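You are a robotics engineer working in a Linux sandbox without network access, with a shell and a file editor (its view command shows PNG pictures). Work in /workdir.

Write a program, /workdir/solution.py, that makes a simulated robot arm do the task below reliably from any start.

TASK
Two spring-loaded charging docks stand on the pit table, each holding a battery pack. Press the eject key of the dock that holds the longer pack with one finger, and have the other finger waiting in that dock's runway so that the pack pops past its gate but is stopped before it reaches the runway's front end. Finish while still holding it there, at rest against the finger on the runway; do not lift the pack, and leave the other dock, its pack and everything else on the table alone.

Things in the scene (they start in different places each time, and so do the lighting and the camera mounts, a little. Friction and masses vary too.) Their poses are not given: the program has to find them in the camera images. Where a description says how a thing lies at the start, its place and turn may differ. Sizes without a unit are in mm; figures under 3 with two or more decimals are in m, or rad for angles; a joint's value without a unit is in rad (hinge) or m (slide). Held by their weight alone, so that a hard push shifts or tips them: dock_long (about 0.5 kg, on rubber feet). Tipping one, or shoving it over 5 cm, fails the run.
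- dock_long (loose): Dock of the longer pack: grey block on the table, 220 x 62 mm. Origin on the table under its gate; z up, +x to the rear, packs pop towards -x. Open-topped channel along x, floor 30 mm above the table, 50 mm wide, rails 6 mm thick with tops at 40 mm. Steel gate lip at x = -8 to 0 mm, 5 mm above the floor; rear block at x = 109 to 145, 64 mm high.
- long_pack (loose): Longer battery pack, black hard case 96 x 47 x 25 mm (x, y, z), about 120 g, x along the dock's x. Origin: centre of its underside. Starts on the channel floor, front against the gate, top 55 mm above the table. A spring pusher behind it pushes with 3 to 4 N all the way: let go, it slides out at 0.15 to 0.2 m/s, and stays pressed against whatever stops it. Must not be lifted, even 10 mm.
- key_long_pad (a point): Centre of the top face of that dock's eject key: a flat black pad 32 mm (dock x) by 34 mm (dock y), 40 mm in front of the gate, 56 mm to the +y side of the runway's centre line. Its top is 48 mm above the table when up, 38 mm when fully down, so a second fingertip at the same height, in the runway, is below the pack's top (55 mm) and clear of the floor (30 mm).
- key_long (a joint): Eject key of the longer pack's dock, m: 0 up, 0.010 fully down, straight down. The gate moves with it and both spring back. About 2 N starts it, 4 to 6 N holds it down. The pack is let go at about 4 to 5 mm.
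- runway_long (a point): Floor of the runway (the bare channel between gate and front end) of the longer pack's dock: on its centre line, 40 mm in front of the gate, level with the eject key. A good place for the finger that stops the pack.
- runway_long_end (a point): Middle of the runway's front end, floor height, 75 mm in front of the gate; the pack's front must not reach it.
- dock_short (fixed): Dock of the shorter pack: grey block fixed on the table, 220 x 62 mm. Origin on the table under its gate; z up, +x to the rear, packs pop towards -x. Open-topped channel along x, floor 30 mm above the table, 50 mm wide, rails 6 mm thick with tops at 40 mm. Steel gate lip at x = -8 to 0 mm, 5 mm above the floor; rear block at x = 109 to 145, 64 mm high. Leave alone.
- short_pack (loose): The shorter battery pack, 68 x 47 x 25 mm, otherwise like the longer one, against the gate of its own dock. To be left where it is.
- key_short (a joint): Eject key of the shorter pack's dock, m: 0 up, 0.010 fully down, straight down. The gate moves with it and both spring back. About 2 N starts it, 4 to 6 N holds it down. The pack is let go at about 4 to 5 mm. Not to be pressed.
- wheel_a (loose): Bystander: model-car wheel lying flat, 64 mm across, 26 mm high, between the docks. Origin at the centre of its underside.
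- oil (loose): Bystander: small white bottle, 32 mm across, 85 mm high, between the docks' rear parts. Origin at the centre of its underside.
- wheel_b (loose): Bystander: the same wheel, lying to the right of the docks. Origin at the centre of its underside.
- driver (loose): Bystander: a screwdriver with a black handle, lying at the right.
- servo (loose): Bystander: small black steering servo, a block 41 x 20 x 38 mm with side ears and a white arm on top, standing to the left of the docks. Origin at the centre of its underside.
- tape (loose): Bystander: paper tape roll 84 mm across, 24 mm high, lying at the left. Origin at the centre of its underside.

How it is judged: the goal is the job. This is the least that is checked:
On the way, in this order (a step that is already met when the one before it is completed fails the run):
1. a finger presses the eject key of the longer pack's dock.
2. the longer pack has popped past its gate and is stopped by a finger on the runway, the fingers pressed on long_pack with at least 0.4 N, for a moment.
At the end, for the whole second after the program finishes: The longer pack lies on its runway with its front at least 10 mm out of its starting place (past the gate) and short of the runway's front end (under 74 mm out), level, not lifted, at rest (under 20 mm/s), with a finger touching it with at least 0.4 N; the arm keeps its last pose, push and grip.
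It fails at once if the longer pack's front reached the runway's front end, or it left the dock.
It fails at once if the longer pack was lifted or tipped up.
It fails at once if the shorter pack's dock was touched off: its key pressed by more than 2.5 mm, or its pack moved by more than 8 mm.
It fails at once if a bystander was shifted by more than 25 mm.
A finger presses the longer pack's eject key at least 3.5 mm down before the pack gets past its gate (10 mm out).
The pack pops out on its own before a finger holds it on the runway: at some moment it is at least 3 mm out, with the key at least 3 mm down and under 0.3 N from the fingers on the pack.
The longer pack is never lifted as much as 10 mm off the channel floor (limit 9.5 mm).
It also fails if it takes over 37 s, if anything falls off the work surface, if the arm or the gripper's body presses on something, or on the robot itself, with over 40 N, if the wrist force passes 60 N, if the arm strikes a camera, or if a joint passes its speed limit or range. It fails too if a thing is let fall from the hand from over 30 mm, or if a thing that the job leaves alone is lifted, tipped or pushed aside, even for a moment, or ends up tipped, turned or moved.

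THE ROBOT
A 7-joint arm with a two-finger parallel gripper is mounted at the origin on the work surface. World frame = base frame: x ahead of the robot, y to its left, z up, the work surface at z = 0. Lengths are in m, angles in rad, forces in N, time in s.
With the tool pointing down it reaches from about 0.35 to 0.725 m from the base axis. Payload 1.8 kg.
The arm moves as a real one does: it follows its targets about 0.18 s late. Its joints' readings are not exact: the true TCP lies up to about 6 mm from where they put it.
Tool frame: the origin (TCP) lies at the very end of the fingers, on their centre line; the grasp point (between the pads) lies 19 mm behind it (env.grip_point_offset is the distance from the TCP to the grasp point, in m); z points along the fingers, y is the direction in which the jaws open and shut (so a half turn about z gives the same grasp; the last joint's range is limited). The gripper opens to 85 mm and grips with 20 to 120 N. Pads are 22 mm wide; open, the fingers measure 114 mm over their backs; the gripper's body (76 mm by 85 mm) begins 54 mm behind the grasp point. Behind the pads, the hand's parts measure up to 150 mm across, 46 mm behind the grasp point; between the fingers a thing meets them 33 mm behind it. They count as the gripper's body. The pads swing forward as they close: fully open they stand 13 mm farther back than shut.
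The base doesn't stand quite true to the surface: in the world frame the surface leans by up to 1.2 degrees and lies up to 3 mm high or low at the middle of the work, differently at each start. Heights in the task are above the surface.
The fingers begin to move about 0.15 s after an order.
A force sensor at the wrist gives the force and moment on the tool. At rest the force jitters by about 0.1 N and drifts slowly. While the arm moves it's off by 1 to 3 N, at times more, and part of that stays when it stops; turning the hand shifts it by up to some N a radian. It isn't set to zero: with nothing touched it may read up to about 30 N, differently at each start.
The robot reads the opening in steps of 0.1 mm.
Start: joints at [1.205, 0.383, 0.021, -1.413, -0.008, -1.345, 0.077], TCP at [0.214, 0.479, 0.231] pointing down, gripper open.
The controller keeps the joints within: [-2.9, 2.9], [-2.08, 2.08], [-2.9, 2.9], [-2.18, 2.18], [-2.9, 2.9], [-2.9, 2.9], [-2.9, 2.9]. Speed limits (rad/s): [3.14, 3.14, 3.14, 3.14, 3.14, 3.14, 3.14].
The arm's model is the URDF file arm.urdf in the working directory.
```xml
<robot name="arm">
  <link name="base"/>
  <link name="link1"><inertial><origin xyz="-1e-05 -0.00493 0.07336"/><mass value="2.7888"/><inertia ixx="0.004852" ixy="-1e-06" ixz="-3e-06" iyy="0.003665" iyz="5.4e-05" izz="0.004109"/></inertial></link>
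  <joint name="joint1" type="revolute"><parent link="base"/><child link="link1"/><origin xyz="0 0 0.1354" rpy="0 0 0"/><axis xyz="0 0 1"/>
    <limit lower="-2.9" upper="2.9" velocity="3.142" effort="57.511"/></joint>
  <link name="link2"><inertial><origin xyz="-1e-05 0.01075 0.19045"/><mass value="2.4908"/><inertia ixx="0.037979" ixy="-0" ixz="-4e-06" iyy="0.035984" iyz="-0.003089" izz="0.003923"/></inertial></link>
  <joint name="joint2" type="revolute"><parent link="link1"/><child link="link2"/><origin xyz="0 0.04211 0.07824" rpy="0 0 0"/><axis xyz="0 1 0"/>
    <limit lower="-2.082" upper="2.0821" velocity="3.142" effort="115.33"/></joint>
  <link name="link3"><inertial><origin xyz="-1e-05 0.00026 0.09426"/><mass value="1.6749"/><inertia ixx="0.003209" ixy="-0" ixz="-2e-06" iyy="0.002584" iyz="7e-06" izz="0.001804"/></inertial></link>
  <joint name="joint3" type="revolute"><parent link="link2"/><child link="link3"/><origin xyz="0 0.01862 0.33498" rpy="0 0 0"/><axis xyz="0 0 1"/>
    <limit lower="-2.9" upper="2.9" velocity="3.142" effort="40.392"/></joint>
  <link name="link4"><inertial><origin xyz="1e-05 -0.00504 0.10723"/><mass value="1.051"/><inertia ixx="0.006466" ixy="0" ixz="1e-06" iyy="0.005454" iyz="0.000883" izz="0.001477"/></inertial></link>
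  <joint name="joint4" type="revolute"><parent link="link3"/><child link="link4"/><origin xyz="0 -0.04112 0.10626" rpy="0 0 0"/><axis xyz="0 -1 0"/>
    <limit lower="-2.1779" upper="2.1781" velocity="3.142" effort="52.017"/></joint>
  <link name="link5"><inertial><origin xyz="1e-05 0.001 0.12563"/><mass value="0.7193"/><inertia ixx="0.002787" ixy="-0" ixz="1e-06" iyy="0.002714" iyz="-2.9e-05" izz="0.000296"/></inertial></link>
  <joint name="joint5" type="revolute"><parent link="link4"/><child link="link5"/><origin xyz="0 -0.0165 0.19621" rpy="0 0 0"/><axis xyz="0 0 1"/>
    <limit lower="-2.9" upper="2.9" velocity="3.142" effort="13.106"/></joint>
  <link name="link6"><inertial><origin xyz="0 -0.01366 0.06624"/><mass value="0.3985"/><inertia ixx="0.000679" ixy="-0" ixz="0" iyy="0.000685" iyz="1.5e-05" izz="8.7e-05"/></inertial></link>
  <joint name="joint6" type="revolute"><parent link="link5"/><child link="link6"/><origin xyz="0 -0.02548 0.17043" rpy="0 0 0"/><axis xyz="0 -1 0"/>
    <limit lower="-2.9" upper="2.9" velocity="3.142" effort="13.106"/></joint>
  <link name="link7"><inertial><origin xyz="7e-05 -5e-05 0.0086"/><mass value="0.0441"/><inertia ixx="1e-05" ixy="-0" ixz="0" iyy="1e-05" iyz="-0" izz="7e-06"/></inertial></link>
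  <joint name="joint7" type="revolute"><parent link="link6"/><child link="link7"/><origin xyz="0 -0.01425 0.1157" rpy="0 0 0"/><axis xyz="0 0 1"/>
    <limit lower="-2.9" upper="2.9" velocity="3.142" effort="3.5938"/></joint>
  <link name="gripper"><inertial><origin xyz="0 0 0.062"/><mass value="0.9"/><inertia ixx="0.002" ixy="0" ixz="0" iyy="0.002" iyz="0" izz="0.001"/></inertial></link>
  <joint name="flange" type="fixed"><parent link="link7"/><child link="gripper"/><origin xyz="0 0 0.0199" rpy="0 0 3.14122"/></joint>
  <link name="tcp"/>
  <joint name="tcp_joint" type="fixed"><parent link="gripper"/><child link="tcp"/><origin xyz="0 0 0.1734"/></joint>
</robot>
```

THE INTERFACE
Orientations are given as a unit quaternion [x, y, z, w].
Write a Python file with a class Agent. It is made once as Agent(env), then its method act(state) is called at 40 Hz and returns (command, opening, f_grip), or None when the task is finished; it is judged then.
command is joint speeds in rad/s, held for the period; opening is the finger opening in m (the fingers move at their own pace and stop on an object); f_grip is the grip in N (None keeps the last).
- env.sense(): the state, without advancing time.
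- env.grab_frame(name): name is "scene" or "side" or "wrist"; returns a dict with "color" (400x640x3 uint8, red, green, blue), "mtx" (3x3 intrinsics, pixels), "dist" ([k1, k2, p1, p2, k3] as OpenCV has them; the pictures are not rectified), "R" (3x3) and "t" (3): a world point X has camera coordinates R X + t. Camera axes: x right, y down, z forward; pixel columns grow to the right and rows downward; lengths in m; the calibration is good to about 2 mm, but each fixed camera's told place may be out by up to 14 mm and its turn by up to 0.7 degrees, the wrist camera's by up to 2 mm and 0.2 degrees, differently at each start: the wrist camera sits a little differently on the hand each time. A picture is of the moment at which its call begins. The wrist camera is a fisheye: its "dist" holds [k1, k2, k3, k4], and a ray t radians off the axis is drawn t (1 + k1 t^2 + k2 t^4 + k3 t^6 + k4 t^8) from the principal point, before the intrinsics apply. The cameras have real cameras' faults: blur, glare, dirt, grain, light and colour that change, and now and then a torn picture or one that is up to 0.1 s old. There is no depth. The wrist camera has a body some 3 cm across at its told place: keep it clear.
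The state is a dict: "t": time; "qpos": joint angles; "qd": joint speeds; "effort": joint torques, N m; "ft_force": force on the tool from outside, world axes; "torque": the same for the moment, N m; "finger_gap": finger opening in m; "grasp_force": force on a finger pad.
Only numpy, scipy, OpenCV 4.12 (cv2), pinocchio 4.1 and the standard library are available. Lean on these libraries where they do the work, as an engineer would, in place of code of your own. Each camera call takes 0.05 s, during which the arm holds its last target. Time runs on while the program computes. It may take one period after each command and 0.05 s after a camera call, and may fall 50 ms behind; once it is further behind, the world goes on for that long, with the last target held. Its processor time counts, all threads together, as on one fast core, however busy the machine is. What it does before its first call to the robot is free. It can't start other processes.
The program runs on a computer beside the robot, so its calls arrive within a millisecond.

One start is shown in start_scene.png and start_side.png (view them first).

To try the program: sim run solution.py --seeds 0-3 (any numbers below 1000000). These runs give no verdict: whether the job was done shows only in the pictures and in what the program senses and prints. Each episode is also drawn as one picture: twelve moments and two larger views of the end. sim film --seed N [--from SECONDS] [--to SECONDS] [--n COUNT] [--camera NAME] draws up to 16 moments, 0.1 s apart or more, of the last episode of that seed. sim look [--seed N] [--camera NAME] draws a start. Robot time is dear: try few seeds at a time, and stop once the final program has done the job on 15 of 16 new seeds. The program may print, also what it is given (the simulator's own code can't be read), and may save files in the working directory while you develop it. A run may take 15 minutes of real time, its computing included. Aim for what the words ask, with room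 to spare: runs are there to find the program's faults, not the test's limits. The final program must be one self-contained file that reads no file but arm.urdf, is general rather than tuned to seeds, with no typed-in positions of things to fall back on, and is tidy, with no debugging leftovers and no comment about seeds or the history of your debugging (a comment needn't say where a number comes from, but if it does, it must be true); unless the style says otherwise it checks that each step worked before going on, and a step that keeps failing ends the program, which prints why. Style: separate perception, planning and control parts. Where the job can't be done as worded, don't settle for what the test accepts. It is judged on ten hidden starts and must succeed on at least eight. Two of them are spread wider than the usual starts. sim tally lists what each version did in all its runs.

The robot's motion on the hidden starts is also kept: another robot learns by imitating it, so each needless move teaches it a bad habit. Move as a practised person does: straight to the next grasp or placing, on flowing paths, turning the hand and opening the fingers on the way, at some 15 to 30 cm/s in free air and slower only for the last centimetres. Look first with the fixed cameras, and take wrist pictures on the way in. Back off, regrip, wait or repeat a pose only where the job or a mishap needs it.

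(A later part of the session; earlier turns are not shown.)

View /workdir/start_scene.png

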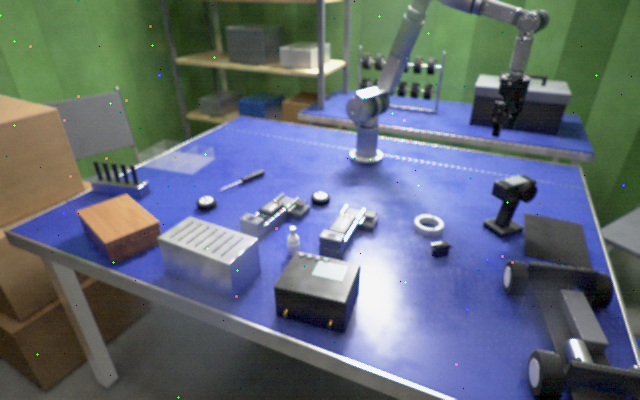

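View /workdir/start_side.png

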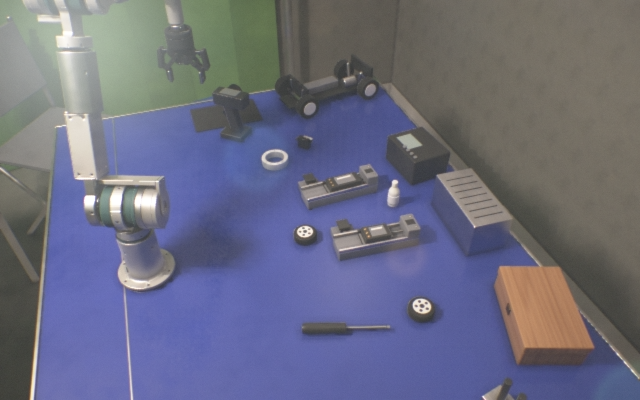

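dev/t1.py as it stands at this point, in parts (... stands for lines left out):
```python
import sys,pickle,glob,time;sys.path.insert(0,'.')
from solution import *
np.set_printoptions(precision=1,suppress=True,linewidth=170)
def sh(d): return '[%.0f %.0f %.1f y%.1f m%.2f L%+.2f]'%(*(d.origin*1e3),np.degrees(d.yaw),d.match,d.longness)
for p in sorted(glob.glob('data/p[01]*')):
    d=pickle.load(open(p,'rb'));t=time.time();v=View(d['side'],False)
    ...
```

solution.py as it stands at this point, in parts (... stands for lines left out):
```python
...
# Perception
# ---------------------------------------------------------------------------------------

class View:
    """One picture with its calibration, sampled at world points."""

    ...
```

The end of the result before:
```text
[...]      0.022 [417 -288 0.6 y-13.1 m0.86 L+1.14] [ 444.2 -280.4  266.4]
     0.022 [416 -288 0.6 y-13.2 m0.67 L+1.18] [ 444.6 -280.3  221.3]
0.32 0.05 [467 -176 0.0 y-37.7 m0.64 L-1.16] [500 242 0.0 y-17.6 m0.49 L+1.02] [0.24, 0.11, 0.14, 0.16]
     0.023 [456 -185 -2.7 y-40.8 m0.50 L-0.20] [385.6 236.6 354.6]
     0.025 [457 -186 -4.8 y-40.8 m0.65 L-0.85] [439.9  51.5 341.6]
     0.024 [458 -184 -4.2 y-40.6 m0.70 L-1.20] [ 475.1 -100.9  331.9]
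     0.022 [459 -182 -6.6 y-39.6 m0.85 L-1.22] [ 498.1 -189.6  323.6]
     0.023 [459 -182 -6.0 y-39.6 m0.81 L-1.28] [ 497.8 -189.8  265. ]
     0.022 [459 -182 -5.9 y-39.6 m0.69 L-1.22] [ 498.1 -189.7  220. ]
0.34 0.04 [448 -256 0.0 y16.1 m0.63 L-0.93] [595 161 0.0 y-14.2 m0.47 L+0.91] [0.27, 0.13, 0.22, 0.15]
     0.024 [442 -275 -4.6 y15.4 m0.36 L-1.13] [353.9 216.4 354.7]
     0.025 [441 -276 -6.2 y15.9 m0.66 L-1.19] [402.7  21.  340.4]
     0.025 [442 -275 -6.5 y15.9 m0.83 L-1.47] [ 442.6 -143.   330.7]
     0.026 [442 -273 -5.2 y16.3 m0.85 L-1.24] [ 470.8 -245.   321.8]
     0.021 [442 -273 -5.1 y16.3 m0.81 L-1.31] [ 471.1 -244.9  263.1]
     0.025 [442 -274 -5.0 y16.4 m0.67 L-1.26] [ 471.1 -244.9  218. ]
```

```bash
cd /workdir; cat >> solution.py <<'E'


def find_docks(view):
    """Up to two docks in a picture of the whole workspace, the longer pack's first."""
    guesses = search_docks(view, WORKSPACE_MIDDLE, WORKSPACE_HALF_SIZE,
                           np.radians(np.arange(-90, 91, 3)), count=8)
    fits = [grade_dock(view, refine_dock(view, guess, free_height=False)) for guess in guesses]
    docks = []
    for fit in sorted(fits, key=lambda dock: -dock.match):
        gaps = [np.linalg.norm(fit.to_world(DOCK_MIDDLE) - dock.to_world(DOCK_MIDDLE))
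                for dock in docks]
        if fit.match > FAR_MATCH and min(gaps, default=np.inf) > 0.1:
            docks.append(fit)
    return sorted(docks[:2], key=lambda dock: -dock.longness)


class DockTracker:
    """Follows one dock through the wrist pictures.

    A late or torn picture gives a wrong pose, so a pose is confirmed only when two
    pictures agree on it.
    """

    def __init__(self, dock):
        self.dock = dock
        self.fits = deque(maxlen=3)
        self.confirmed = False

    def update(self, view):
        guess, = search_docks(view, self.dock.to_world(DOCK_MIDDLE), (0.045, 0.045),
                              self.dock.yaw + np.radians([-6, -3, 0, 3, 6]), count=1)
        fit = grade_dock(view, refine_dock(view, guess, free_height=True))
        if fit.match < NEAR_MATCH:
            return
        agrees = any(np.linalg.norm(fit.to_world(KEY_TOP) - other.to_world(KEY_TOP)) < 4 * MM
                     and abs(fit.yaw - other.yaw) < np.radians(3) for other in self.fits)
        self.fits.append(fit)
        if agrees or not self.confirmed:
            self.dock, self.confirmed = fit, agrees

    @property
    def holds_long_pack(self):
        return sum(fit.longness for fit in self.fits) > 0


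def pack_travel(view, dock):
    """How far the long pack has slid out, or None if the picture does not show it."""
    shifts = np.arange(-5 * MM, RUNWAY_LENGTH, MM)
    edges = PACK_EDGES[LONG_PACK]
    moved = Edges((edges.centre - shifts[:, None, None] * [1, 0, 0]).reshape(-1, 3),
                  np.tile(edges.half, (len(shifts), 1)), np.tile(edges.across, len(shifts)))
    support = edge_support(view, dock, moved).reshape(len(shifts), -1).mean(axis=1)
    return float(shifts[support.argmax()]) if support.max() > NEAR_MATCH else None


# ---------------------------------------------------------------------------------------
# Planning
# ---------------------------------------------------------------------------------------

OPENING = 0.048          # puts the middles of the fingertips on the key and the centre line
TIP_SETBACK = 3 * MM     # how far the fingertips stand behind the TCP at that opening
STANDOFF = 10 * MM       # height over the key at which the approach hands over to the press
TRAVEL_HEIGHT = 0.2
CRUISE_SPEED, ACCELERATION, HANDOVER_SPEED = 0.28, 0.7, 0.03
PICTURE_DISTANCES = (0.17, 0.10, 0.06)    # path left to go at each wrist picture


def hand_pose(dock, height):
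    """TCP position and yaw that put the fingertips `height` over the key and the runway."""
    between = KEY_TOP * [1, 0.5, 1] + UP * (height - TIP_SETBACK)
    return np.append(dock.to_world(between), dock.yaw)


class Approach:
    """A Bezier curve in (x, y, z, yaw) that ends going straight down; its goal may move."""

    def __init__(self, start, goal):
        self.start, self.goal = start, goal
        self.progress = 0.0
        self.speed = 0.0

    def pose_at(self, u):
        u = np.asarray(u)[..., None]
        lifted, above, near = self.start.copy(), self.goal.copy(), self.goal.copy()
        lifted[2] = above[2] = max(self.start[2], TRAVEL_HEIGHT)
        near[2] += 0.07
        if self.start[2] >= TRAVEL_HEIGHT:
            lifted = (self.start + above) / 2
        v = 1 - u
        return (v ** 4 * self.start + 4 * v ** 3 * u * lifted + 6 * (u * v) ** 2 * above
                + 4 * v * u ** 3 * near + u ** 4 * self.goal)

    def lengths_ahead(self):
        u = np.linspace(self.progress, 1, 60)
        steps = np.linalg.norm(np.diff(self.pose_at(u)[:, :3], axis=0), axis=1)
        return u, np.append(0, np.cumsum(steps))

    @property
    def remaining(self):
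        return self.lengths_ahead()[1][-1]

    def advance(self, duration, goal):
        """Ease the goal towards `goal`, travel for `duration` and return the new pose."""
        self.goal = self.goal + (goal - self.goal) * duration / 0.15
        u, lengths = self.lengths_ahead()
        self.speed = min(CRUISE_SPEED, self.speed + ACCELERATION * duration,
                         HANDOVER_SPEED + 2.2 * lengths[-1])
        self.progress = float(np.interp(self.speed * duration, lengths, u))
        return self.pose_at(self.progress)


# ---------------------------------------------------------------------------------------
# Control
# ---------------------------------------------------------------------------------------

PRESS_SPEED = 0.012
BOTTOM_FORCE = 9.0


class Arm:
    """Turns hand poses (x, y, z, yaw; fingers down) into joint speeds."""

    DELAY, SMOOTHING = 0.11, 0.07     # how the arm lags its target
    MAX_JOINT_SPEED = 2.0
    ROLL_JOINTS = np.array([0, 0, 1, 0, 1, 0, 0])

    def __init__(self):
        self.model = pin.buildModelFromUrdf("arm.urdf")
        self.data = self.model.createData()
        self.tcp = self.model.getFrameId("tcp")
        self.target = self.pose = self.expected = self.time = None
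        self.sag = np.zeros(3)        # steady offset of the hand from its target
        self.sent = deque(maxlen=12)

    def placement(self, q):
        pin.framesForwardKinematics(self.model, self.data, np.asarray(q))
        return self.data.oMf[self.tcp].copy()

    def start(self, state):
        self.target = np.array(state["qpos"])
        hand = self.placement(self.target)
        self.pose = np.append(hand.translation,
                              np.arctan2(hand.rotation[1, 0], hand.rotation[0, 0]))
        self.expected, self.time = hand.translation, state["t"]

    def learn_sag(self, state):
        """Compare the hand's place with where its lagged target is; for free air only."""
        step = min(state["t"] - self.time, 3 * PERIOD)
        self.time = state["t"]
        self.sent.append([self.time, *self.placement(self.target).translation])
        times, *axes = np.array(self.sent).T
        delayed = np.array([np.interp(self.time - self.DELAY, times, axis) for axis in axes])
        self.expected = self.expected + (delayed - self.expected) * step / (self.SMOOTHING + step)
        error = self.placement(state["qpos"]).translation - self.expected
        self.sag += (np.clip(error, -8 * MM, 8 * MM) - self.sag) * step / 0.4

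    def move(self, pose):
        """The joint speeds that bring the target to `pose` in one period."""
        self.pose = pose
        hand = self.placement(self.target)
        facing = rot_z(pose[3]) @ np.diag([1.0, -1.0, -1.0])
        error = np.append(pose[:3] - self.sag - hand.translation,
                          0.5 * pin.log3(facing @ hand.rotation.T))
        jacobian = pin.computeFrameJacobian(self.model, self.data, self.target, self.tcp,
                                            pin.LOCAL_WORLD_ALIGNED)
        inverse = jacobian.T @ np.linalg.inv(jacobian @ jacobian.T + 1e-4 * np.eye(6))
        unroll = -0.03 * self.ROLL_JOINTS * self.target
        step = unroll + inverse @ (error - jacobian @ unroll)
        step /= max(1.0, np.abs(step).max() / (self.MAX_JOINT_SPEED * PERIOD))
        step = np.clip(self.target + step, self.model.lowerPositionLimit + 0.03,
                       self.model.upperPositionLimit - 0.03) - self.target
        self.target = self.target + step
        return step / PERIOD


class Agent:
    """Runs the job as a generator that yields one set of joint speeds each period."""

    def __init__(self, env):
        self.env = env
        self.arm = Arm()
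        self.state = None
        self.forces = deque(maxlen=8)
        self.steps = self.job()

    def act(self, state):
        self.state = state
        self.forces.append(np.asarray(state["ft_force"]))
        try:
            return next(self.steps), OPENING, None
        except StopIteration:
            return None
        except TaskFailed as reason:
            print(f"Stopped: {reason}")
            return None

    def look(self, camera):
        return View(self.env.grab_frame(camera), fisheye=camera == "wrist")

    def job(self):
        self.arm.start(self.state)
        for dock in self.survey():
            dock = yield from self.approach(dock)
            if dock is not None:
                yield from self.press(dock)
                return
        raise TaskFailed("the wrist camera could not confirm a dock with the longer pack")

    def survey(self):
        """The docks as the fixed cameras see them, the longer pack's first."""
        docks = []
        for camera in ("side", "side", "side", "scene"):
            found = find_docks(self.look(camera))
            if found and found[0].longness > 0:
                return found
            docks = max(docks, found, key=len)
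        if not docks:
            raise TaskFailed("the fixed cameras show no dock")
        return docks

    def fly(self, pose):
        self.arm.learn_sag(self.state)
        return self.arm.move(pose)

    def approach(self, dock):
        """Sweep in to just over the key; returns the dock's pose, or None for a wrong dock."""
        tracker = DockTracker(dock)
        path = Approach(self.arm.pose, hand_pose(dock, STANDOFF))

        def advance(periods=1.0):
            return self.fly(path.advance(periods * PERIOD, hand_pose(tracker.dock, STANDOFF)))

        for distance in PICTURE_DISTANCES:
            while path.remaining > distance + 4 * PERIOD * path.speed:
                yield advance()
            # The target stands still during a picture; make that time up on both sides.
            yield advance(1.5)
            yield advance(1.5)
            tracker.update(self.look("wrist"))
            yield advance(1.5)
            yield advance(1.5)
        for _ in range(6):
            if tracker.confirmed:
                break
            path.speed = 0.0
            for _ in range(4):
                yield self.fly(self.arm.pose)
            tracker.update(self.look("wrist"))
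        if not (tracker.confirmed and tracker.holds_long_pack):
            return None
        while path.progress < 1:
            yield advance()
        return tracker.dock

    def press(self, dock):
        rest = np.mean(self.forces, axis=0)
        height = STANDOFF
        while height > -0.014:
            height -= (HANDOVER_SPEED if height > 0 else PRESS_SPEED) * PERIOD
            yield self.arm.move(hand_pose(dock, height))
            if self.forces[-1][2] - rest[2] > BOTTOM_FORCE:
                break
        for _ in range(25):
            yield self.arm.move(self.arm.pose)
        print(pack_travel(self.look("wrist"), dock))
E
python3 - <<'E'
s=open('solution.py').read()
s=s.replace('''class View:''','''WORKSPACE_MIDDLE, WORKSPACE_HALF_SIZE = np.array([0.56, 0.0, 0.0]), (0.26, 0.45)
FAR_MATCH, NEAR_MATCH = 0.25, 0.4    # least match for a fixed camera and for the wrist's


class View:''')
open('solution.py','w').write(s)
E
cat > dev/wrap.py <<'E'

import pickle,time
_A=Agent;_U=DockTracker.update;_REC={'fr':[],'log':[],'fits':[]}
def _sh(d): return '[%.0f %.0f %.1f y%.1f m%.2f L%+.2f]'%(*(d.origin*1e3),np.degrees(d.yaw),d.match,d.longness)
def _upd(s,v):
    _U(s,v);print(' wrist z%.0f'%(v.eye[2]*1e3),_sh(s.fits[-1]) if s.fits else None,len(s.fits),s.confirmed);_REC['dock']=(s.dock.origin,s.dock.yaw)
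DockTracker.update=_upd
class Agent(_A):
    def look(s,c):
        f=s.env.grab_frame(c);_REC['fr'].append((c,s.state['t'],f));return View(f,c=='wrist')
    def survey(s):
        d=super().survey();print(*map(_sh,d));return d
    def act(s,st):
        r=super().act(st);_REC['log'].append((st,s.arm.target.copy(),s.arm.pose.copy(),s.arm.sag.copy()))
        if r is None:
            _REC['end']=[s.env.grab_frame(c) for c in('wrist','side')]
            n='/workdir/data/r_%d.pkl'%int(time.time()*1000);print(n);pickle.dump(_REC,open(n,'wb'))
        return r
E
cat > dev/show.py <<'E'
import sys,pickle;sys.path.insert(0,'.')
from solution import *
np.set_printoptions(precision=1,suppress=True,linewidth=170,floatmode='fixed')
a=Arm()
for p in sys.argv[2:]:
    d=pickle.load(open(p,'rb'));k=Dock(*d['dock']);print(p);f0=None
    for n,(st,q,pose,sag) in enumerate(d['log']):
        m=(k.to_local(a.placement(st['qpos']).translation)-[-.04,.028,.045])*1e3;t=(k.to_local(pose[:3])-[-.04,.028,.045])*1e3
        if m[2]>22: f0=np.mean([l[0]['ft_force'] for l in d['log'][max(0,n-8):n+1]],0)
        if m[2]<30 and n%int(sys.argv[1])==0: print('%.3f'%st['t'],'tgt %.1f'%t[2],m,'F',(st['ft_force']-f0)@rot_z(k.yaw),'gap %.1f'%(st['finger_gap']*1e3),'sag',sag*1e3)
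E
cat solution.py dev/wrap.py > dev/run.py; sim run dev/run.py --seeds 10-12;  python3 dev/show.py 2 data/r_*
```

```text
seed 10: ran (6.23 s, 0.13 s of it while the program computed)
  peaks (forces smoothed over 0.04 s; joint_speed as a share of its limit): {'wrist_N': 24.24, 'joint_speed': 0.67}
  printed:
    [595 161 0.0 y-14.2 m0.47 L+0.91] [448 -256 0.0 y16.1 m0.63 L-0.93]
     wrist z352 [590 132 -4.6 y-14.6 m0.57 L+0.83] 1 False
     wrist z328 [590 133 -3.2 y-14.8 m0.78 L+0.81] 2 True
     wrist z302 [591 134 -1.1 y-14.9 m0.78 L+0.91] 3 True
    0.030000000000000002
    /workdir/data/r_1799216343250.pkl
seed 11: ran (5.77 s, 0.15 s of it while the program computed)
  peaks (forces smoothed over 0.04 s; joint_speed as a share of its limit): {'wrist_N': 24.41, 'joint_speed': 0.67}
  printed:
    [500 242 0.0 y-17.6 m0.49 L+1.02] [467 -176 0.0 y-37.7 m0.64 L-1.16]
     wrist z360 None 0 False
     wrist z334 [496 228 -7.1 y-20.3 m0.71 L+0.76] 1 False
     wrist z306 [497 228 -8.4 y-19.5 m0.76 L+0.68] 2 True
    0.033
    /workdir/data/r_1799216342203.pkl
seed 12: ran (7.42 s, 0.17 s of it while the program computed)
  peaks (forces smoothed over 0.04 s; joint_speed as a share of its limit): {'wrist_N': 27.12, 'joint_speed': 0.49}
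  printed:
    [414 -284 0.0 y-10.8 m0.69 L+0.90] [554 116 -0.0 y-6.4 m0.64 L-1.15]
     wrist z337 [415 -291 0.0 y-13.6 m0.71 L+0.45] 1 False
     wrist z318 [415 -290 1.1 y-14.2 m0.73 L+0.90] 2 True
     wrist z297 [416 -289 1.4 y-14.0 m0.74 L+1.15] 3 True
    0.028
    /workdir/data/r_1799216344988.pkl
seed 10 drawn, picture: /workdir/pics/film_16_10.png
seed 11 drawn, picture: /workdir/pics/film_16_11.png
seed 12 drawn, picture: /workdir/pics/film_16_12.png
3 run
data/r_1799216342203.pkl
2.300 tgt 17.1 [-0.5  0.5 29.0] F [ 0.1 -0.7  0.7] gap 48.0 sag [ 4.9 -2.9  4.7]
2.350 tgt 14.8 [-0.8  0.8 24.9] F [ 0.5  0.3 -0.1] gap 48.0 sag [ 4.8 -2.8  4.6]
2.400 tgt 12.8 [-1.0  1.0 21.3] F [ 0.3 -0.4  0.7] gap 48.0 sag [ 4.8 -2.6  4.4]
2.450 tgt 11.1 [-1.2  1.1 18.2] F [-0.1  0.1  1.1] gap 48.0 sag [ 4.7 -2.5  4.2]
2.500 tgt 10.0 [-1.3  1.2 15.5] F [-0.5 -0.1  1.3] gap 48.0 sag [ 4.6 -2.4  4.0]
2.550 tgt 8.5 [-1.4  1.2 13.1] F [-0.4  0.2  1.0] gap 48.0 sag [ 4.6 -2.4  4.0]
2.600 tgt 7.0 [-1.4  1.2 11.2] F [-0.9  0.4  0.9] gap 48.0 sag [ 4.6 -2.4  4.0]
2.650 tgt 5.5 [-1.3  1.1  9.5] F [-0.0  0.4  0.6] gap 48.0 sag [ 4.6 -2.4  4.0]
2.700 tgt 4.0 [-1.2  1.1  8.0] F [-0.3  0.5  0.9] gap 48.0 sag [ 4.6 -2.4  4.0]
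2.750 tgt 2.5 [-1.3  1.2  6.4] F [-0.6  0.4  0.6] gap 48.0 sag [ 4.6 -2.4  4.0]
2.800 tgt 1.0 [-1.3  1.2  4.8] F [ 0.8 -0.1  1.0] gap 48.0 sag [ 4.6 -2.4  4.0]
2.850 tgt -0.5 [-1.3  1.2  3.3] F [-0.3  0.2  1.1] gap 48.0 sag [ 4.6 -2.4  4.0]
2.900 tgt -1.1 [-1.3  1.2  1.8] F [-0.3  0.5  1.1] gap 48.0 sag [ 4.6 -2.4  4.0]
2.950 tgt -1.7 [-1.3  1.2  0.4] F [-0.7 -0.0  3.3] gap 48.0 sag [ 4.6 -2.4  4.0]
3.000 tgt -2.3 [-1.0  1.3 -0.5] F [-0.9  0.4  3.7] gap 48.0 sag [ 4.6 -2.4  4.0]
3.050 tgt -2.9 [-1.0  1.3 -1.5] F [-0.8 -0.1  3.7] gap 48.0 sag [ 4.6 -2.4  4.0]
3.100 tgt -3.5 [-1.1  1.3 -2.4] F [-0.9 -0.6  4.1] gap 48.0 sag [ 4.6 -2.4  4.0]
3.150 tgt -4.1 [-1.1  1.3 -3.2] F [-1.5 -0.2  4.2] gap 48.0 sag [ 4.6 -2.4  4.0]
3.200 tgt -4.7 [-1.1  1.3 -4.0] F [-1.4 -0.8  4.3] gap 48.0 sag [ 4.6 -2.4  4.0]
3.250 tgt -5.3 [-1.1  1.2 -4.7] F [-1.0 -0.6  3.6] gap 48.0 sag [ 4.6 -2.4  4.0]
3.300 tgt -5.9 [-1.1  1.2 -5.5] F [-1.2 -0.6  3.7] gap 48.0 sag [ 4.6 -2.4  4.0]
3.350 tgt -6.5 [-1.5  1.3 -6.1] F [-4.2 -1.2  5.6] gap 48.0 sag [ 4.6 -2.4  4.0]
3.400 tgt -7.1 [-1.8  1.4 -6.4] F [-2.9 -0.8  8.0] gap 48.0 sag [ 4.6 -2.4  4.0]
3.450 tgt -7.7 [-1.8  1.3 -6.9] F [-2.3 -1.0  8.5] gap 48.0 sag [ 4.6 -2.4  4.0]
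3.500 tgt -8.3 [-1.8  1.3 -7.3] F [-2.7 -1.1  8.9] gap 48.0 sag [ 4.6 -2.4  4.0]
3.550 tgt -8.9 [-1.8  1.3 -7.9] F [-3.1 -1.5  9.3] gap 48.0 sag [ 4.6 -2.4  4.0]
3.600 tgt -9.5 [-1.8  1.3 -8.5] F [-2.8 -1.7  9.0] gap 48.0 sag [ 4.6 -2.4  4.0]
3.650 tgt -10.1 [-1.8  1.3 -9.0] F [-3.1 -1.2  9.3] gap 48.0 sag [ 4.6 -2.4  4.0]
3.700 tgt -10.4 [-1.8  1.4 -9.6] F [-3.6 -1.5 10.3] gap 48.0 sag [ 4.6 -2.4  4.0]
3.750 tgt -10.4 [-1.8  1.4 -9.7] F [-4.0 -2.1 12.6] gap 48.0 sag [ 4.6 -2.4  4.0]
3.800 tgt -10.4 [-1.8  1.5 -9.8] F [-4.3 -2.8 14.7] gap 48.0 sag [ 4.6 -2.4  4.0]
3.850 tgt -10.4 [-1.7  1.5 -9.9] F [-4.2 -3.1 16.7] gap 48.0 sag [ 4.6 -2.4  4.0]
3.900 tgt -10.4 [ -1.7   1.6 -10.0] F [-4.6 -3.5 17.4] gap 48.0 sag [ 4.6 -2.4  4.0]
3.950 tgt -10.4 [ -1.7   1.6 -10.0] F [-5.2 -3.8 19.0] gap 48.0 sag [ 4.6 -2.4  4.0]
4.000 tgt -10.4 [ -1.7   1.6 -10.1] F [-5.3 -4.2 20.6] gap 48.0 sag [ 4.6 -2.4  4.0]
4.050 tgt -10.4 [ -1.7   1.7 -10.2] F [-5.6 -4.1 21.9] gap 48.0 sag [ 4.6 -2.4  4.0]
4.100 tgt -10.4 [ -1.7   1.7 -10.2] F [-5.7 -4.8 22.5] gap 48.0 sag [ 4.6 -2.4  4.0]
4.150 tgt -10.4 [ -1.7   1.7 -10.2] F [-6.0 -5.0 23.5] gap 48.0 sag [ 4.6 -2.4  4.0]
4.200 tgt -10.4 [ -1.7   1.7 -10.3] F [-6.0 -4.8 23.9] gap 48.0 sag [ 4.6 -2.4  4.0]
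4.250 tgt -10.4 [ -1.7   1.7 -10.3] F [-6.0 -4.7 23.7] gap 48.0 sag [ 4.6 -2.4  4.0]
4.300 tgt -10.4 [ -1.6   1.7 -10.3] F [-6.1 -4.9 23.7] gap 48.0 sag [ 4.6 -2.4  4.0]
data/r_1799216343250.pkl
2.683 tgt 18.1 [-1.7 -0.3 29.8] F [-0.4  0.2 -1.1] gap 48.0 sag [ 3.8 -7.9  4.0]
2.733 tgt 15.8 [-2.3  1.0 25.7] F [-0.0  0.3 -0.9] gap 48.0 sag [ 3.7 -7.8  3.8]
2.783 tgt 13.7 [-3.0  2.6 22.1] F [-0.8  0.2  0.4] gap 48.0 sag [ 3.5 -7.5  3.5]
2.833 tgt 11.8 [-3.4  3.3 18.8] F [-0.4  1.1  0.2] gap 48.0 sag [ 3.2 -7.0  3.3]
2.883 tgt 10.2 [-2.2  2.0 16.3] F [-0.1  0.1  0.9] gap 48.0 sag [ 3.1 -6.8  3.1]
2.933 tgt 9.3 [-1.4  1.0 14.1] F [ 0.1 -0.4  0.7] gap 48.0 sag [ 3.0 -6.7  3.0]
2.983 tgt 7.8 [-1.2  0.7 12.1] F [-0.3  0.5  0.8] gap 48.0 sag [ 3.0 -6.7  3.0]
3.033 tgt 6.3 [-1.0  0.5 10.4] F [-0.1  0.0  0.7] gap 48.0 sag [ 3.0 -6.7  3.0]
3.083 tgt 4.8 [-0.6  0.2  8.9] F [ 0.2 -0.0  0.4] gap 48.0 sag [ 3.0 -6.7  3.0]
3.133 tgt 3.3 [-0.4 -0.1  7.4] F [-0.1 -0.9  0.5] gap 48.0 sag [ 3.0 -6.7  3.0]
3.183 tgt 1.8 [-0.3 -0.2  5.9] F [-0.7 -0.6  0.4] gap 48.0 sag [ 3.0 -6.7  3.0]
3.233 tgt 0.3 [-0.2 -0.2  4.4] F [ 0.2 -0.5  0.5] gap 48.0 sag [ 3.0 -6.7  3.0]
3.283 tgt -0.8 [-0.2 -0.3  2.8] F [-0.5  0.1  0.9] gap 48.0 sag [ 3.0 -6.7  3.0]
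3.333 tgt -1.4 [-0.2 -0.3  1.3] F [-0.2  0.4  0.6] gap 48.0 sag [ 3.0 -6.7  3.0]
3.383 tgt -2.0 [-0.1 -0.3  0.1] F [-0.7  0.3  3.1] gap 48.0 sag [ 3.0 -6.7  3.0]
3.433 tgt -2.6 [ 0.1 -0.2 -0.6] F [-1.1 -0.1  4.1] gap 48.0 sag [ 3.0 -6.7  3.0]
3.483 tgt -3.2 [ 0.1 -0.2 -1.6] F [-0.6 -0.5  3.4] gap 48.0 sag [ 3.0 -6.7  3.0]
3.533 tgt -3.8 [-0.0 -0.2 -2.4] F [-1.0 -0.2  3.6] gap 48.0 sag [ 3.0 -6.7  3.0]
3.583 tgt -4.4 [-0.1 -0.2 -3.2] F [-0.9 -0.4  3.9] gap 48.0 sag [ 3.0 -6.7  3.0]
3.633 tgt -5.0 [-0.1 -0.2 -3.9] F [-0.8 -0.3  4.3] gap 48.0 sag [ 3.0 -6.7  3.0]
3.683 tgt -5.6 [-0.1 -0.2 -4.7] F [-0.6 -0.7  4.7] gap 48.0 sag [ 3.0 -6.7  3.0]
3.733 tgt -6.2 [-0.1 -0.2 -5.4] F [-0.6 -0.4  4.6] gap 48.0 sag [ 3.0 -6.7  3.0]
3.783 tgt -6.8 [-0.2 -0.2 -6.1] F [-1.0 -0.7  4.9] gap 48.0 sag [ 3.0 -6.7  3.0]
3.833 tgt -7.4 [-0.7 -0.3 -6.6] F [-2.4 -1.3  8.0] gap 48.0 sag [ 3.0 -6.7  3.0]
3.883 tgt -8.0 [-0.7 -0.3 -6.8] F [-3.4 -1.2  9.2] gap 48.0 sag [ 3.0 -6.7  3.0]
3.933 tgt -8.6 [-0.7 -0.3 -7.2] F [-3.1 -1.1  9.2] gap 48.0 sag [ 3.0 -6.7  3.0]
3.983 tgt -9.2 [-0.7 -0.3 -7.7] F [-3.2 -0.9  9.1] gap 48.0 sag [ 3.0 -6.7  3.0]
4.033 tgt -9.8 [-0.7 -0.3 -8.2] F [-3.5 -1.2  8.9] gap 48.0 sag [ 3.0 -6.7  3.0]
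4.083 tgt -10.4 [-0.7 -0.3 -8.8] F [-3.8 -1.1  9.3] gap 48.0 sag [ 3.0 -6.7  3.0]
4.133 tgt -11.0 [-0.7 -0.3 -9.4] F [-3.5 -0.9  9.2] gap 48.0 sag [ 3.0 -6.7  3.0]
4.183 tgt -11.0 [-0.7 -0.2 -9.9] F [-4.0 -1.4 11.5] gap 48.0 sag [ 3.0 -6.7  3.0]
4.233 tgt -11.0 [-0.7 -0.2 -9.9] F [-4.9 -1.8 12.9] gap 48.0 sag [ 3.0 -6.7  3.0]
4.283 tgt -11.0 [ -0.7  -0.1 -10.0] F [-5.4 -2.1 14.6] gap 48.0 sag [ 3.0 -6.7  3.0]
4.333 tgt -11.0 [ -0.7  -0.1 -10.2] F [-5.9 -2.2 16.3] gap 48.0 sag [ 3.0 -6.7  3.0]
4.383 tgt -11.0 [ -0.7  -0.1 -10.2] F [-6.0 -2.4 17.1] gap 48.0 sag [ 3.0 -6.7  3.0]
4.433 tgt -11.0 [ -0.6  -0.0 -10.2] F [-6.2 -2.7 18.1] gap 48.0 sag [ 3.0 -6.7  3.0]
4.483 tgt -11.0 [ -0.6  -0.0 -10.3] F [-6.6 -2.8 19.2] gap 48.0 sag [ 3.0 -6.7  3.0]
4.533 tgt -11.0 [ -0.6   0.0 -10.4] F [-6.8 -3.1 19.8] gap 48.0 sag [ 3.0 -6.7  3.0]
4.583 tgt -11.0 [ -0.6   0.0 -10.4] F [-7.0 -3.0 20.7] gap 48.0 sag [ 3.0 -6.7  3.0]
4.633 tgt -11.0 [ -0.6   0.0 -10.4] F [-7.3 -3.0 21.4] gap 48.0 sag [ 3.0 -6.7  3.0]
4.683 tgt -11.0 [ -0.6   0.1 -10.5] F [-7.6 -3.2 22.1] gap 48.0 sag [ 3.0 -6.7  3.0]
4.733 tgt -11.0 [ -0.6   0.1 -10.5] F [-7.6 -3.3 22.6] gap 48.0 sag [ 3.0 -6.7  3.0]
4.783 tgt -11.0 [ -0.6   0.1 -10.6] F [-8.1 -3.2 23.2] gap 48.0 sag [ 3.0 -6.7  3.0]
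data/r_1799216344988.pkl
3.717 tgt 17.0 [ 1.0 -0.5 29.7] F [ 0.0  0.1 -0.4] gap 48.0 sag [ 0.0 -3.3  4.9]
3.767 tgt 14.8 [ 0.8 -0.6 25.8] F [-0.6 -0.7  0.4] gap 48.0 sag [ 0.1 -3.4  4.8]
3.817 tgt 12.8 [ 0.6 -0.7 22.3] F [-0.8  0.3 -0.5] gap 48.0 sag [ 0.1 -3.5  4.7]
3.867 tgt 11.1 [ 0.4 -0.8 19.3] F [-0.2  0.9 -0.7] gap 48.0 sag [ 0.1 -3.5  4.6]
3.917 tgt 10.0 [ 0.3 -0.7 16.6] F [-0.1  1.7 -0.5] gap 48.0 sag [ 0.1 -3.6  4.6]
3.967 tgt 8.5 [ 0.2 -0.7 14.3] F [ 0.4  0.9 -0.1] gap 48.0 sag [ 0.1 -3.6  4.6]
4.017 tgt 7.0 [ 0.1 -0.6 12.3] F [0.0 1.5 0.2] gap 48.0 sag [ 0.1 -3.6  4.6]
4.067 tgt 5.5 [ 0.1 -0.6 10.7] F [-0.5  1.6  0.3] gap 48.0 sag [ 0.1 -3.6  4.6]
4.117 tgt 4.0 [ 0.1 -0.6  9.1] F [-0.1  0.8  0.1] gap 48.0 sag [ 0.1 -3.6  4.6]
4.167 tgt 2.5 [ 0.0 -0.6  7.5] F [-0.5  0.9 -0.0] gap 48.0 sag [ 0.1 -3.6  4.6]
4.217 tgt 1.0 [ 0.0 -0.6  6.0] F [-0.5  1.1 -0.1] gap 48.0 sag [ 0.1 -3.6  4.6]
4.267 tgt -0.5 [ 0.0 -0.6  4.4] F [-0.4  1.3 -0.2] gap 48.0 sag [ 0.1 -3.6  4.6]
4.317 tgt -1.1 [ 0.0 -0.6  2.9] F [-0.2  1.6 -0.8] gap 48.0 sag [ 0.1 -3.6  4.6]
4.367 tgt -1.7 [ 0.0 -0.6  1.4] F [ 0.0  1.2 -0.4] gap 48.0 sag [ 0.1 -3.6  4.6]
4.417 tgt -2.3 [-0.0 -0.5  0.1] F [ 0.1  1.0 -0.3] gap 48.0 sag [ 0.1 -3.6  4.6]
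4.467 tgt -2.9 [-0.0 -0.5 -1.0] F [-0.0  0.7  0.7] gap 48.0 sag [ 0.1 -3.6  4.6]
4.517 tgt -3.5 [-0.1 -0.5 -1.5] F [0.0 0.9 2.8] gap 48.0 sag [ 0.1 -3.6  4.6]
4.567 tgt -4.1 [-0.0 -0.5 -2.3] F [-0.3  0.8  2.5] gap 48.0 sag [ 0.1 -3.6  4.6]
4.617 tgt -4.7 [-0.0 -0.5 -2.9] F [-0.3  0.8  3.0] gap 48.0 sag [ 0.1 -3.6  4.6]
4.667 tgt -5.3 [-0.0 -0.5 -3.6] F [-0.1  0.9  2.5] gap 48.0 sag [ 0.1 -3.6  4.6]
4.717 tgt -5.9 [-0.0 -0.5 -4.2] F [0.0 0.9 3.0] gap 48.0 sag [ 0.1 -3.6  4.6]
4.767 tgt -6.5 [-0.0 -0.5 -4.8] F [0.3 1.7 3.3] gap 48.0 sag [ 0.1 -3.6  4.6]
4.817 tgt -7.1 [-0.0 -0.5 -5.4] F [0.2 1.0 3.5] gap 48.0 sag [ 0.1 -3.6  4.6]
4.867 tgt -7.7 [-0.0 -0.5 -6.1] F [-0.3  0.9  3.5] gap 48.0 sag [ 0.1 -3.6  4.6]
4.917 tgt -8.3 [ 0.0 -0.5 -6.8] F [0.2 0.9 3.3] gap 48.0 sag [ 0.1 -3.6  4.6]
4.967 tgt -8.9 [ 0.0 -0.5 -7.5] F [-0.1  0.8  4.0] gap 48.0 sag [ 0.1 -3.6  4.6]
5.017 tgt -9.5 [-0.7 -0.5 -8.0] F [-1.2  1.7  7.2] gap 48.0 sag [ 0.1 -3.6  4.6]
5.067 tgt -10.1 [-0.7 -0.5 -8.4] F [-1.7  1.4  7.6] gap 48.0 sag [ 0.1 -3.6  4.6]
5.117 tgt -10.7 [-0.7 -0.5 -8.9] F [-1.9  1.2  7.4] gap 48.0 sag [ 0.1 -3.6  4.6]
5.167 tgt -11.3 [-0.7 -0.5 -9.5] F [-2.1  2.0  7.6] gap 48.0 sag [ 0.1 -3.6  4.6]
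5.217 tgt -11.9 [ -0.7  -0.5 -10.1] F [-2.0  1.6  7.8] gap 48.0 sag [ 0.1 -3.6  4.6]
5.267 tgt -12.5 [ -0.7  -0.5 -10.7] F [-1.6  1.9  8.3] gap 48.0 sag [ 0.1 -3.6  4.6]
5.317 tgt -13.1 [ -0.7  -0.5 -11.2] F [-2.2  1.7  8.2] gap 48.0 sag [ 0.1 -3.6  4.6]
5.367 tgt -13.1 [ -0.7  -0.5 -11.5] F [-2.9  2.3 12.3] gap 48.0 sag [ 0.1 -3.6  4.6]
5.417 tgt -13.1 [ -0.7  -0.4 -11.7] F [-3.8  2.7 15.9] gap 48.0 sag [ 0.1 -3.6  4.6]
5.467 tgt -13.1 [ -0.7  -0.4 -11.8] F [-4.5  2.8 18.7] gap 48.0 sag [ 0.1 -3.6  4.6]
5.517 tgt -13.1 [ -0.7  -0.4 -11.9] F [-5.0  3.1 21.2] gap 48.0 sag [ 0.1 -3.6  4.6]
5.567 tgt -13.1 [ -0.6  -0.3 -11.9] F [-5.7  3.3 23.5] gap 48.0 sag [ 0.1 -3.6  4.6]
5.617 tgt -13.1 [ -0.6  -0.3 -12.0] F [-5.9  3.0 24.5] gap 48.0 sag [ 0.1 -3.6  4.6]
5.667 tgt -13.1 [ -0.6  -0.3 -12.1] F [-5.8  3.3 25.6] gap 48.0 sag [ 0.1 -3.6  4.6]
5.717 tgt -13.1 [ -0.6  -0.3 -12.1] F [-6.0  3.3 26.1] gap 48.0 sag [ 0.1 -3.6  4.6]
5.767 tgt -13.1 [ -0.6  -0.3 -12.1] F [-5.9  3.3 25.7] gap 48.0 sag [ 0.1 -3.6  4.6]
5.817 tgt -13.1 [ -0.6  -0.3 -12.1] F [-5.9  3.4 26.0] gap 48.0 sag [ 0.1 -3.6  4.6]
5.867 tgt -13.1 [ -0.6  -0.3 -12.1] F [-5.8  3.2 26.3] gap 48.0 sag [ 0.1 -3.6  4.6]
5.917 tgt -13.1 [ -0.6  -0.3 -12.1] F [-5.9  3.3 26.4] gap 48.0 sag [ 0.1 -3.6  4.6]
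5.967 tgt -13.1 [ -0.6  -0.3 -12.1] F [-5.9  3.4 26.4] gap 48.0 sag [ 0.1 -3.6  4.6]
```

View /workdir/pics/film_16_11.png

```bash
cd /workdir; cat > dev/spd.py <<'E'
import sys,pickle;sys.path.insert(0,'.')
from solution import *
np.set_printoptions(precision=0,suppress=True,linewidth=200)
a=Arm()
for p in sys.argv[1:]:
    d=pickle.load(open(p,'rb'));k=Dock(*d['dock']);L=d['log'];t=np.array([l[0]['t'] for l in L]);P=np.array([a.placement(l[0]['qpos']).translation for l in L])*1e3
    print([round(f[1],2) for f in d['fr']]);print((np.linalg.norm(np.diff(P[::2],axis=0),axis=1)/np.diff(t[::2]))[:80])
    print((k.to_local(P[10:150:10]/1e3)*1e3-[-40,28,3-6]).T)
E
python3 dev/spd.py data/r_*; python3 -c "
import pickle,glob,cv2,numpy as np
r=[]
for p in sorted(glob.glob('data/r_*')):
    d=pickle.load(open(p,'rb'));r.append(np.vstack([f[2]['color'][...,::-1] for f in d['fr'][1:5]]))
cv2.imwrite('pics/z.png',np.hstack(r))"
```

View /workdir/pics/z.png

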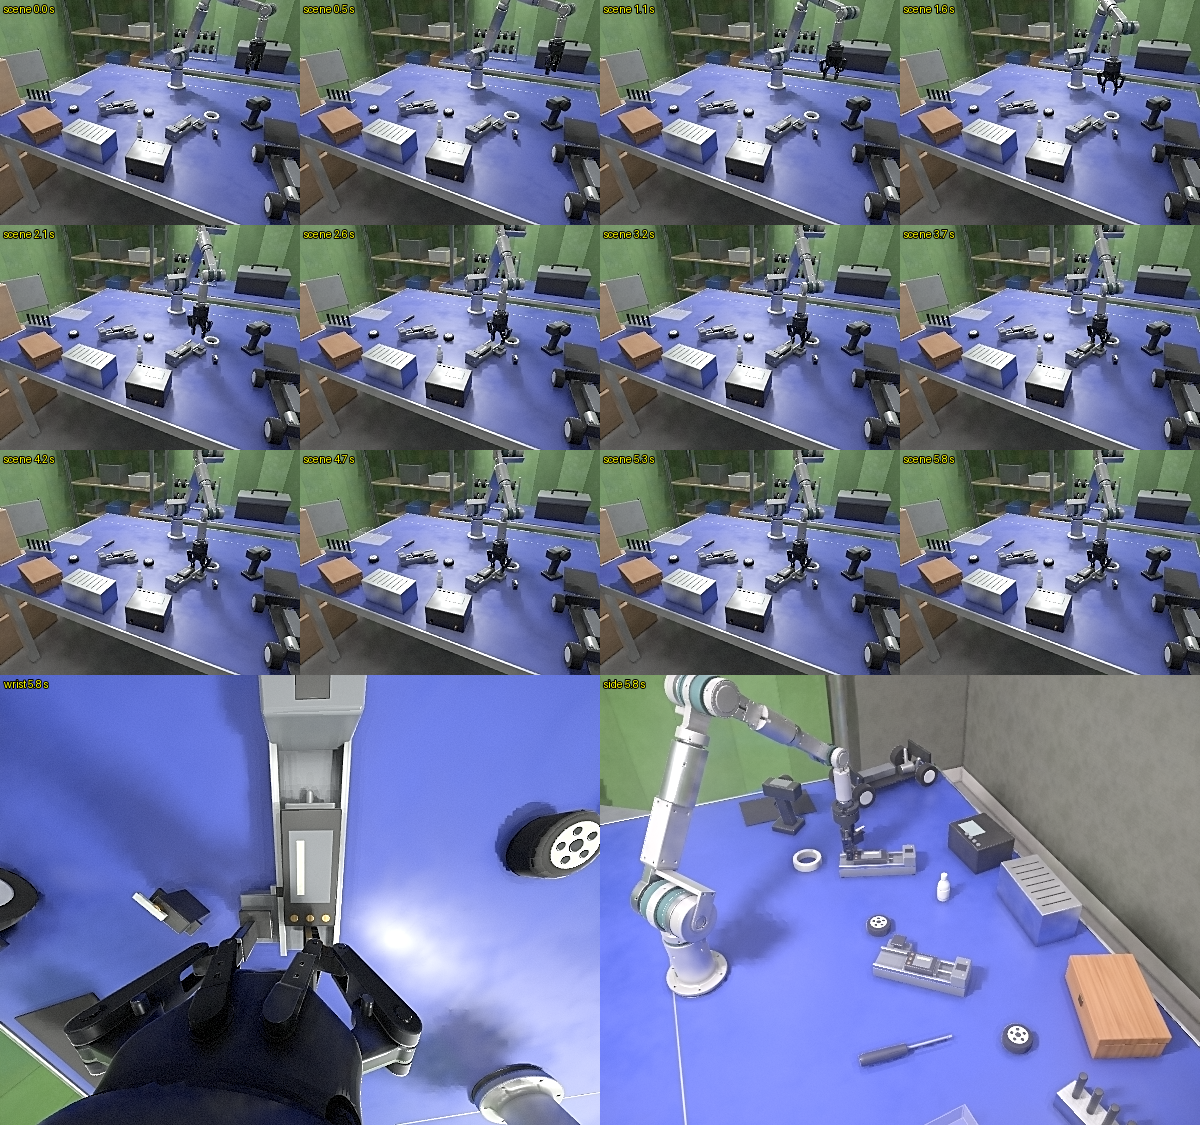

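```text
[0.0, 1.27, 1.52, 1.7, 4.33]
[  2.   7.  25.  36.  34.  44. 109. 208. 226. 222. 241. 265. 274. 270. 276. 279. 280. 276. 283. 283. 286. 293. 297. 237. 257. 285. 287. 245. 277. 221. 210. 202. 177. 155. 137. 122. 113. 106.  96.
  83.  72.  63.  54.  47.  39.  33.  32.  31.  31.  31.  31.  28.  18.  21.  18.  16.  15.  15.  15.  15.   9.   9.   9.  11.  11.  11.  11.   3.   3.   2.   1.   1.   2.   2.   1.   1.   1.   0.
   0.]
[[-308. -270. -207. -142.  -68.   -8.   -0.   -1.   -1.   -1.   -1.   -2.   -2.   -2.]
 [ 113.  101.   80.   57.   31.    9.    0.    1.    1.    1.    1.    1.    1.    2.]
 [ 242.  242.  241.  234.  206.  141.   99.   73.   59.   51.   46.   42.   40.   38.]]
[0.0, 1.68, 1.93, 2.11, 4.78]
[  1.  10.  21.  60.  83.  79. 122. 173. 213. 232. 250. 264. 268. 266. 266. 267. 268. 272. 276. 272. 268. 270. 273. 273. 272. 274. 275. 276. 276. 277. 294. 283. 270. 314. 352. 327. 263. 235. 205.
 186. 166. 149. 138. 130. 120. 107.  95.  87.  80.  67.  61.  51.  42.  35.  31.  31.  31.  31.  31.  30.  24.  15.  20.  17.  16.  15.  14.  16.  13.  15.   3.   8.  10.  12.  11.  11.  10.   2.
   2.   3.]
[[-413. -375. -316. -256. -195. -132.  -48.   -5.   -1.   -3.   -1.   -0.   -0.   -1.]
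 [ 209.  192.  164.  133.  105.   79.   27.   -1.   -2.    3.    0.   -0.   -0.   -0.]
 [ 237.  236.  234.  232.  225.  213.  173.  122.   88.   67.   57.   49.   45.   41.]]
[0.0, 2.69, 2.94, 3.12, 5.97]
[  1.  15.  34.  30.  73.  95. 127. 148. 172. 218. 252. 264. 274. 287. 294. 308. 285. 267. 279. 279. 272. 275. 282. 280. 278. 279. 281. 283. 289. 298. 310. 304. 251. 266. 279. 274. 272. 281. 288.
 278. 277. 272. 276. 274. 272. 274. 269. 257. 242. 273. 338. 283. 283. 313. 304. 278. 256. 204. 195. 170. 157. 141. 127. 120. 110. 100.  89.  79.  69.  61.  53.  47.  40.  34.  32.  31.  31.  31.
  31.  30.]
[[-342. -327. -294. -262. -232. -199. -168. -138. -109.  -70.  -30.   -6.    1.    0.]
 [ 667.  633.  573.  509.  447.  383.  320.  258.  196.  129.   53.    9.    0.   -1.]
 [ 231.  232.  231.  230.  228.  225.  221.  216.  206.  191.  162.  117.   87.   67.]]
```

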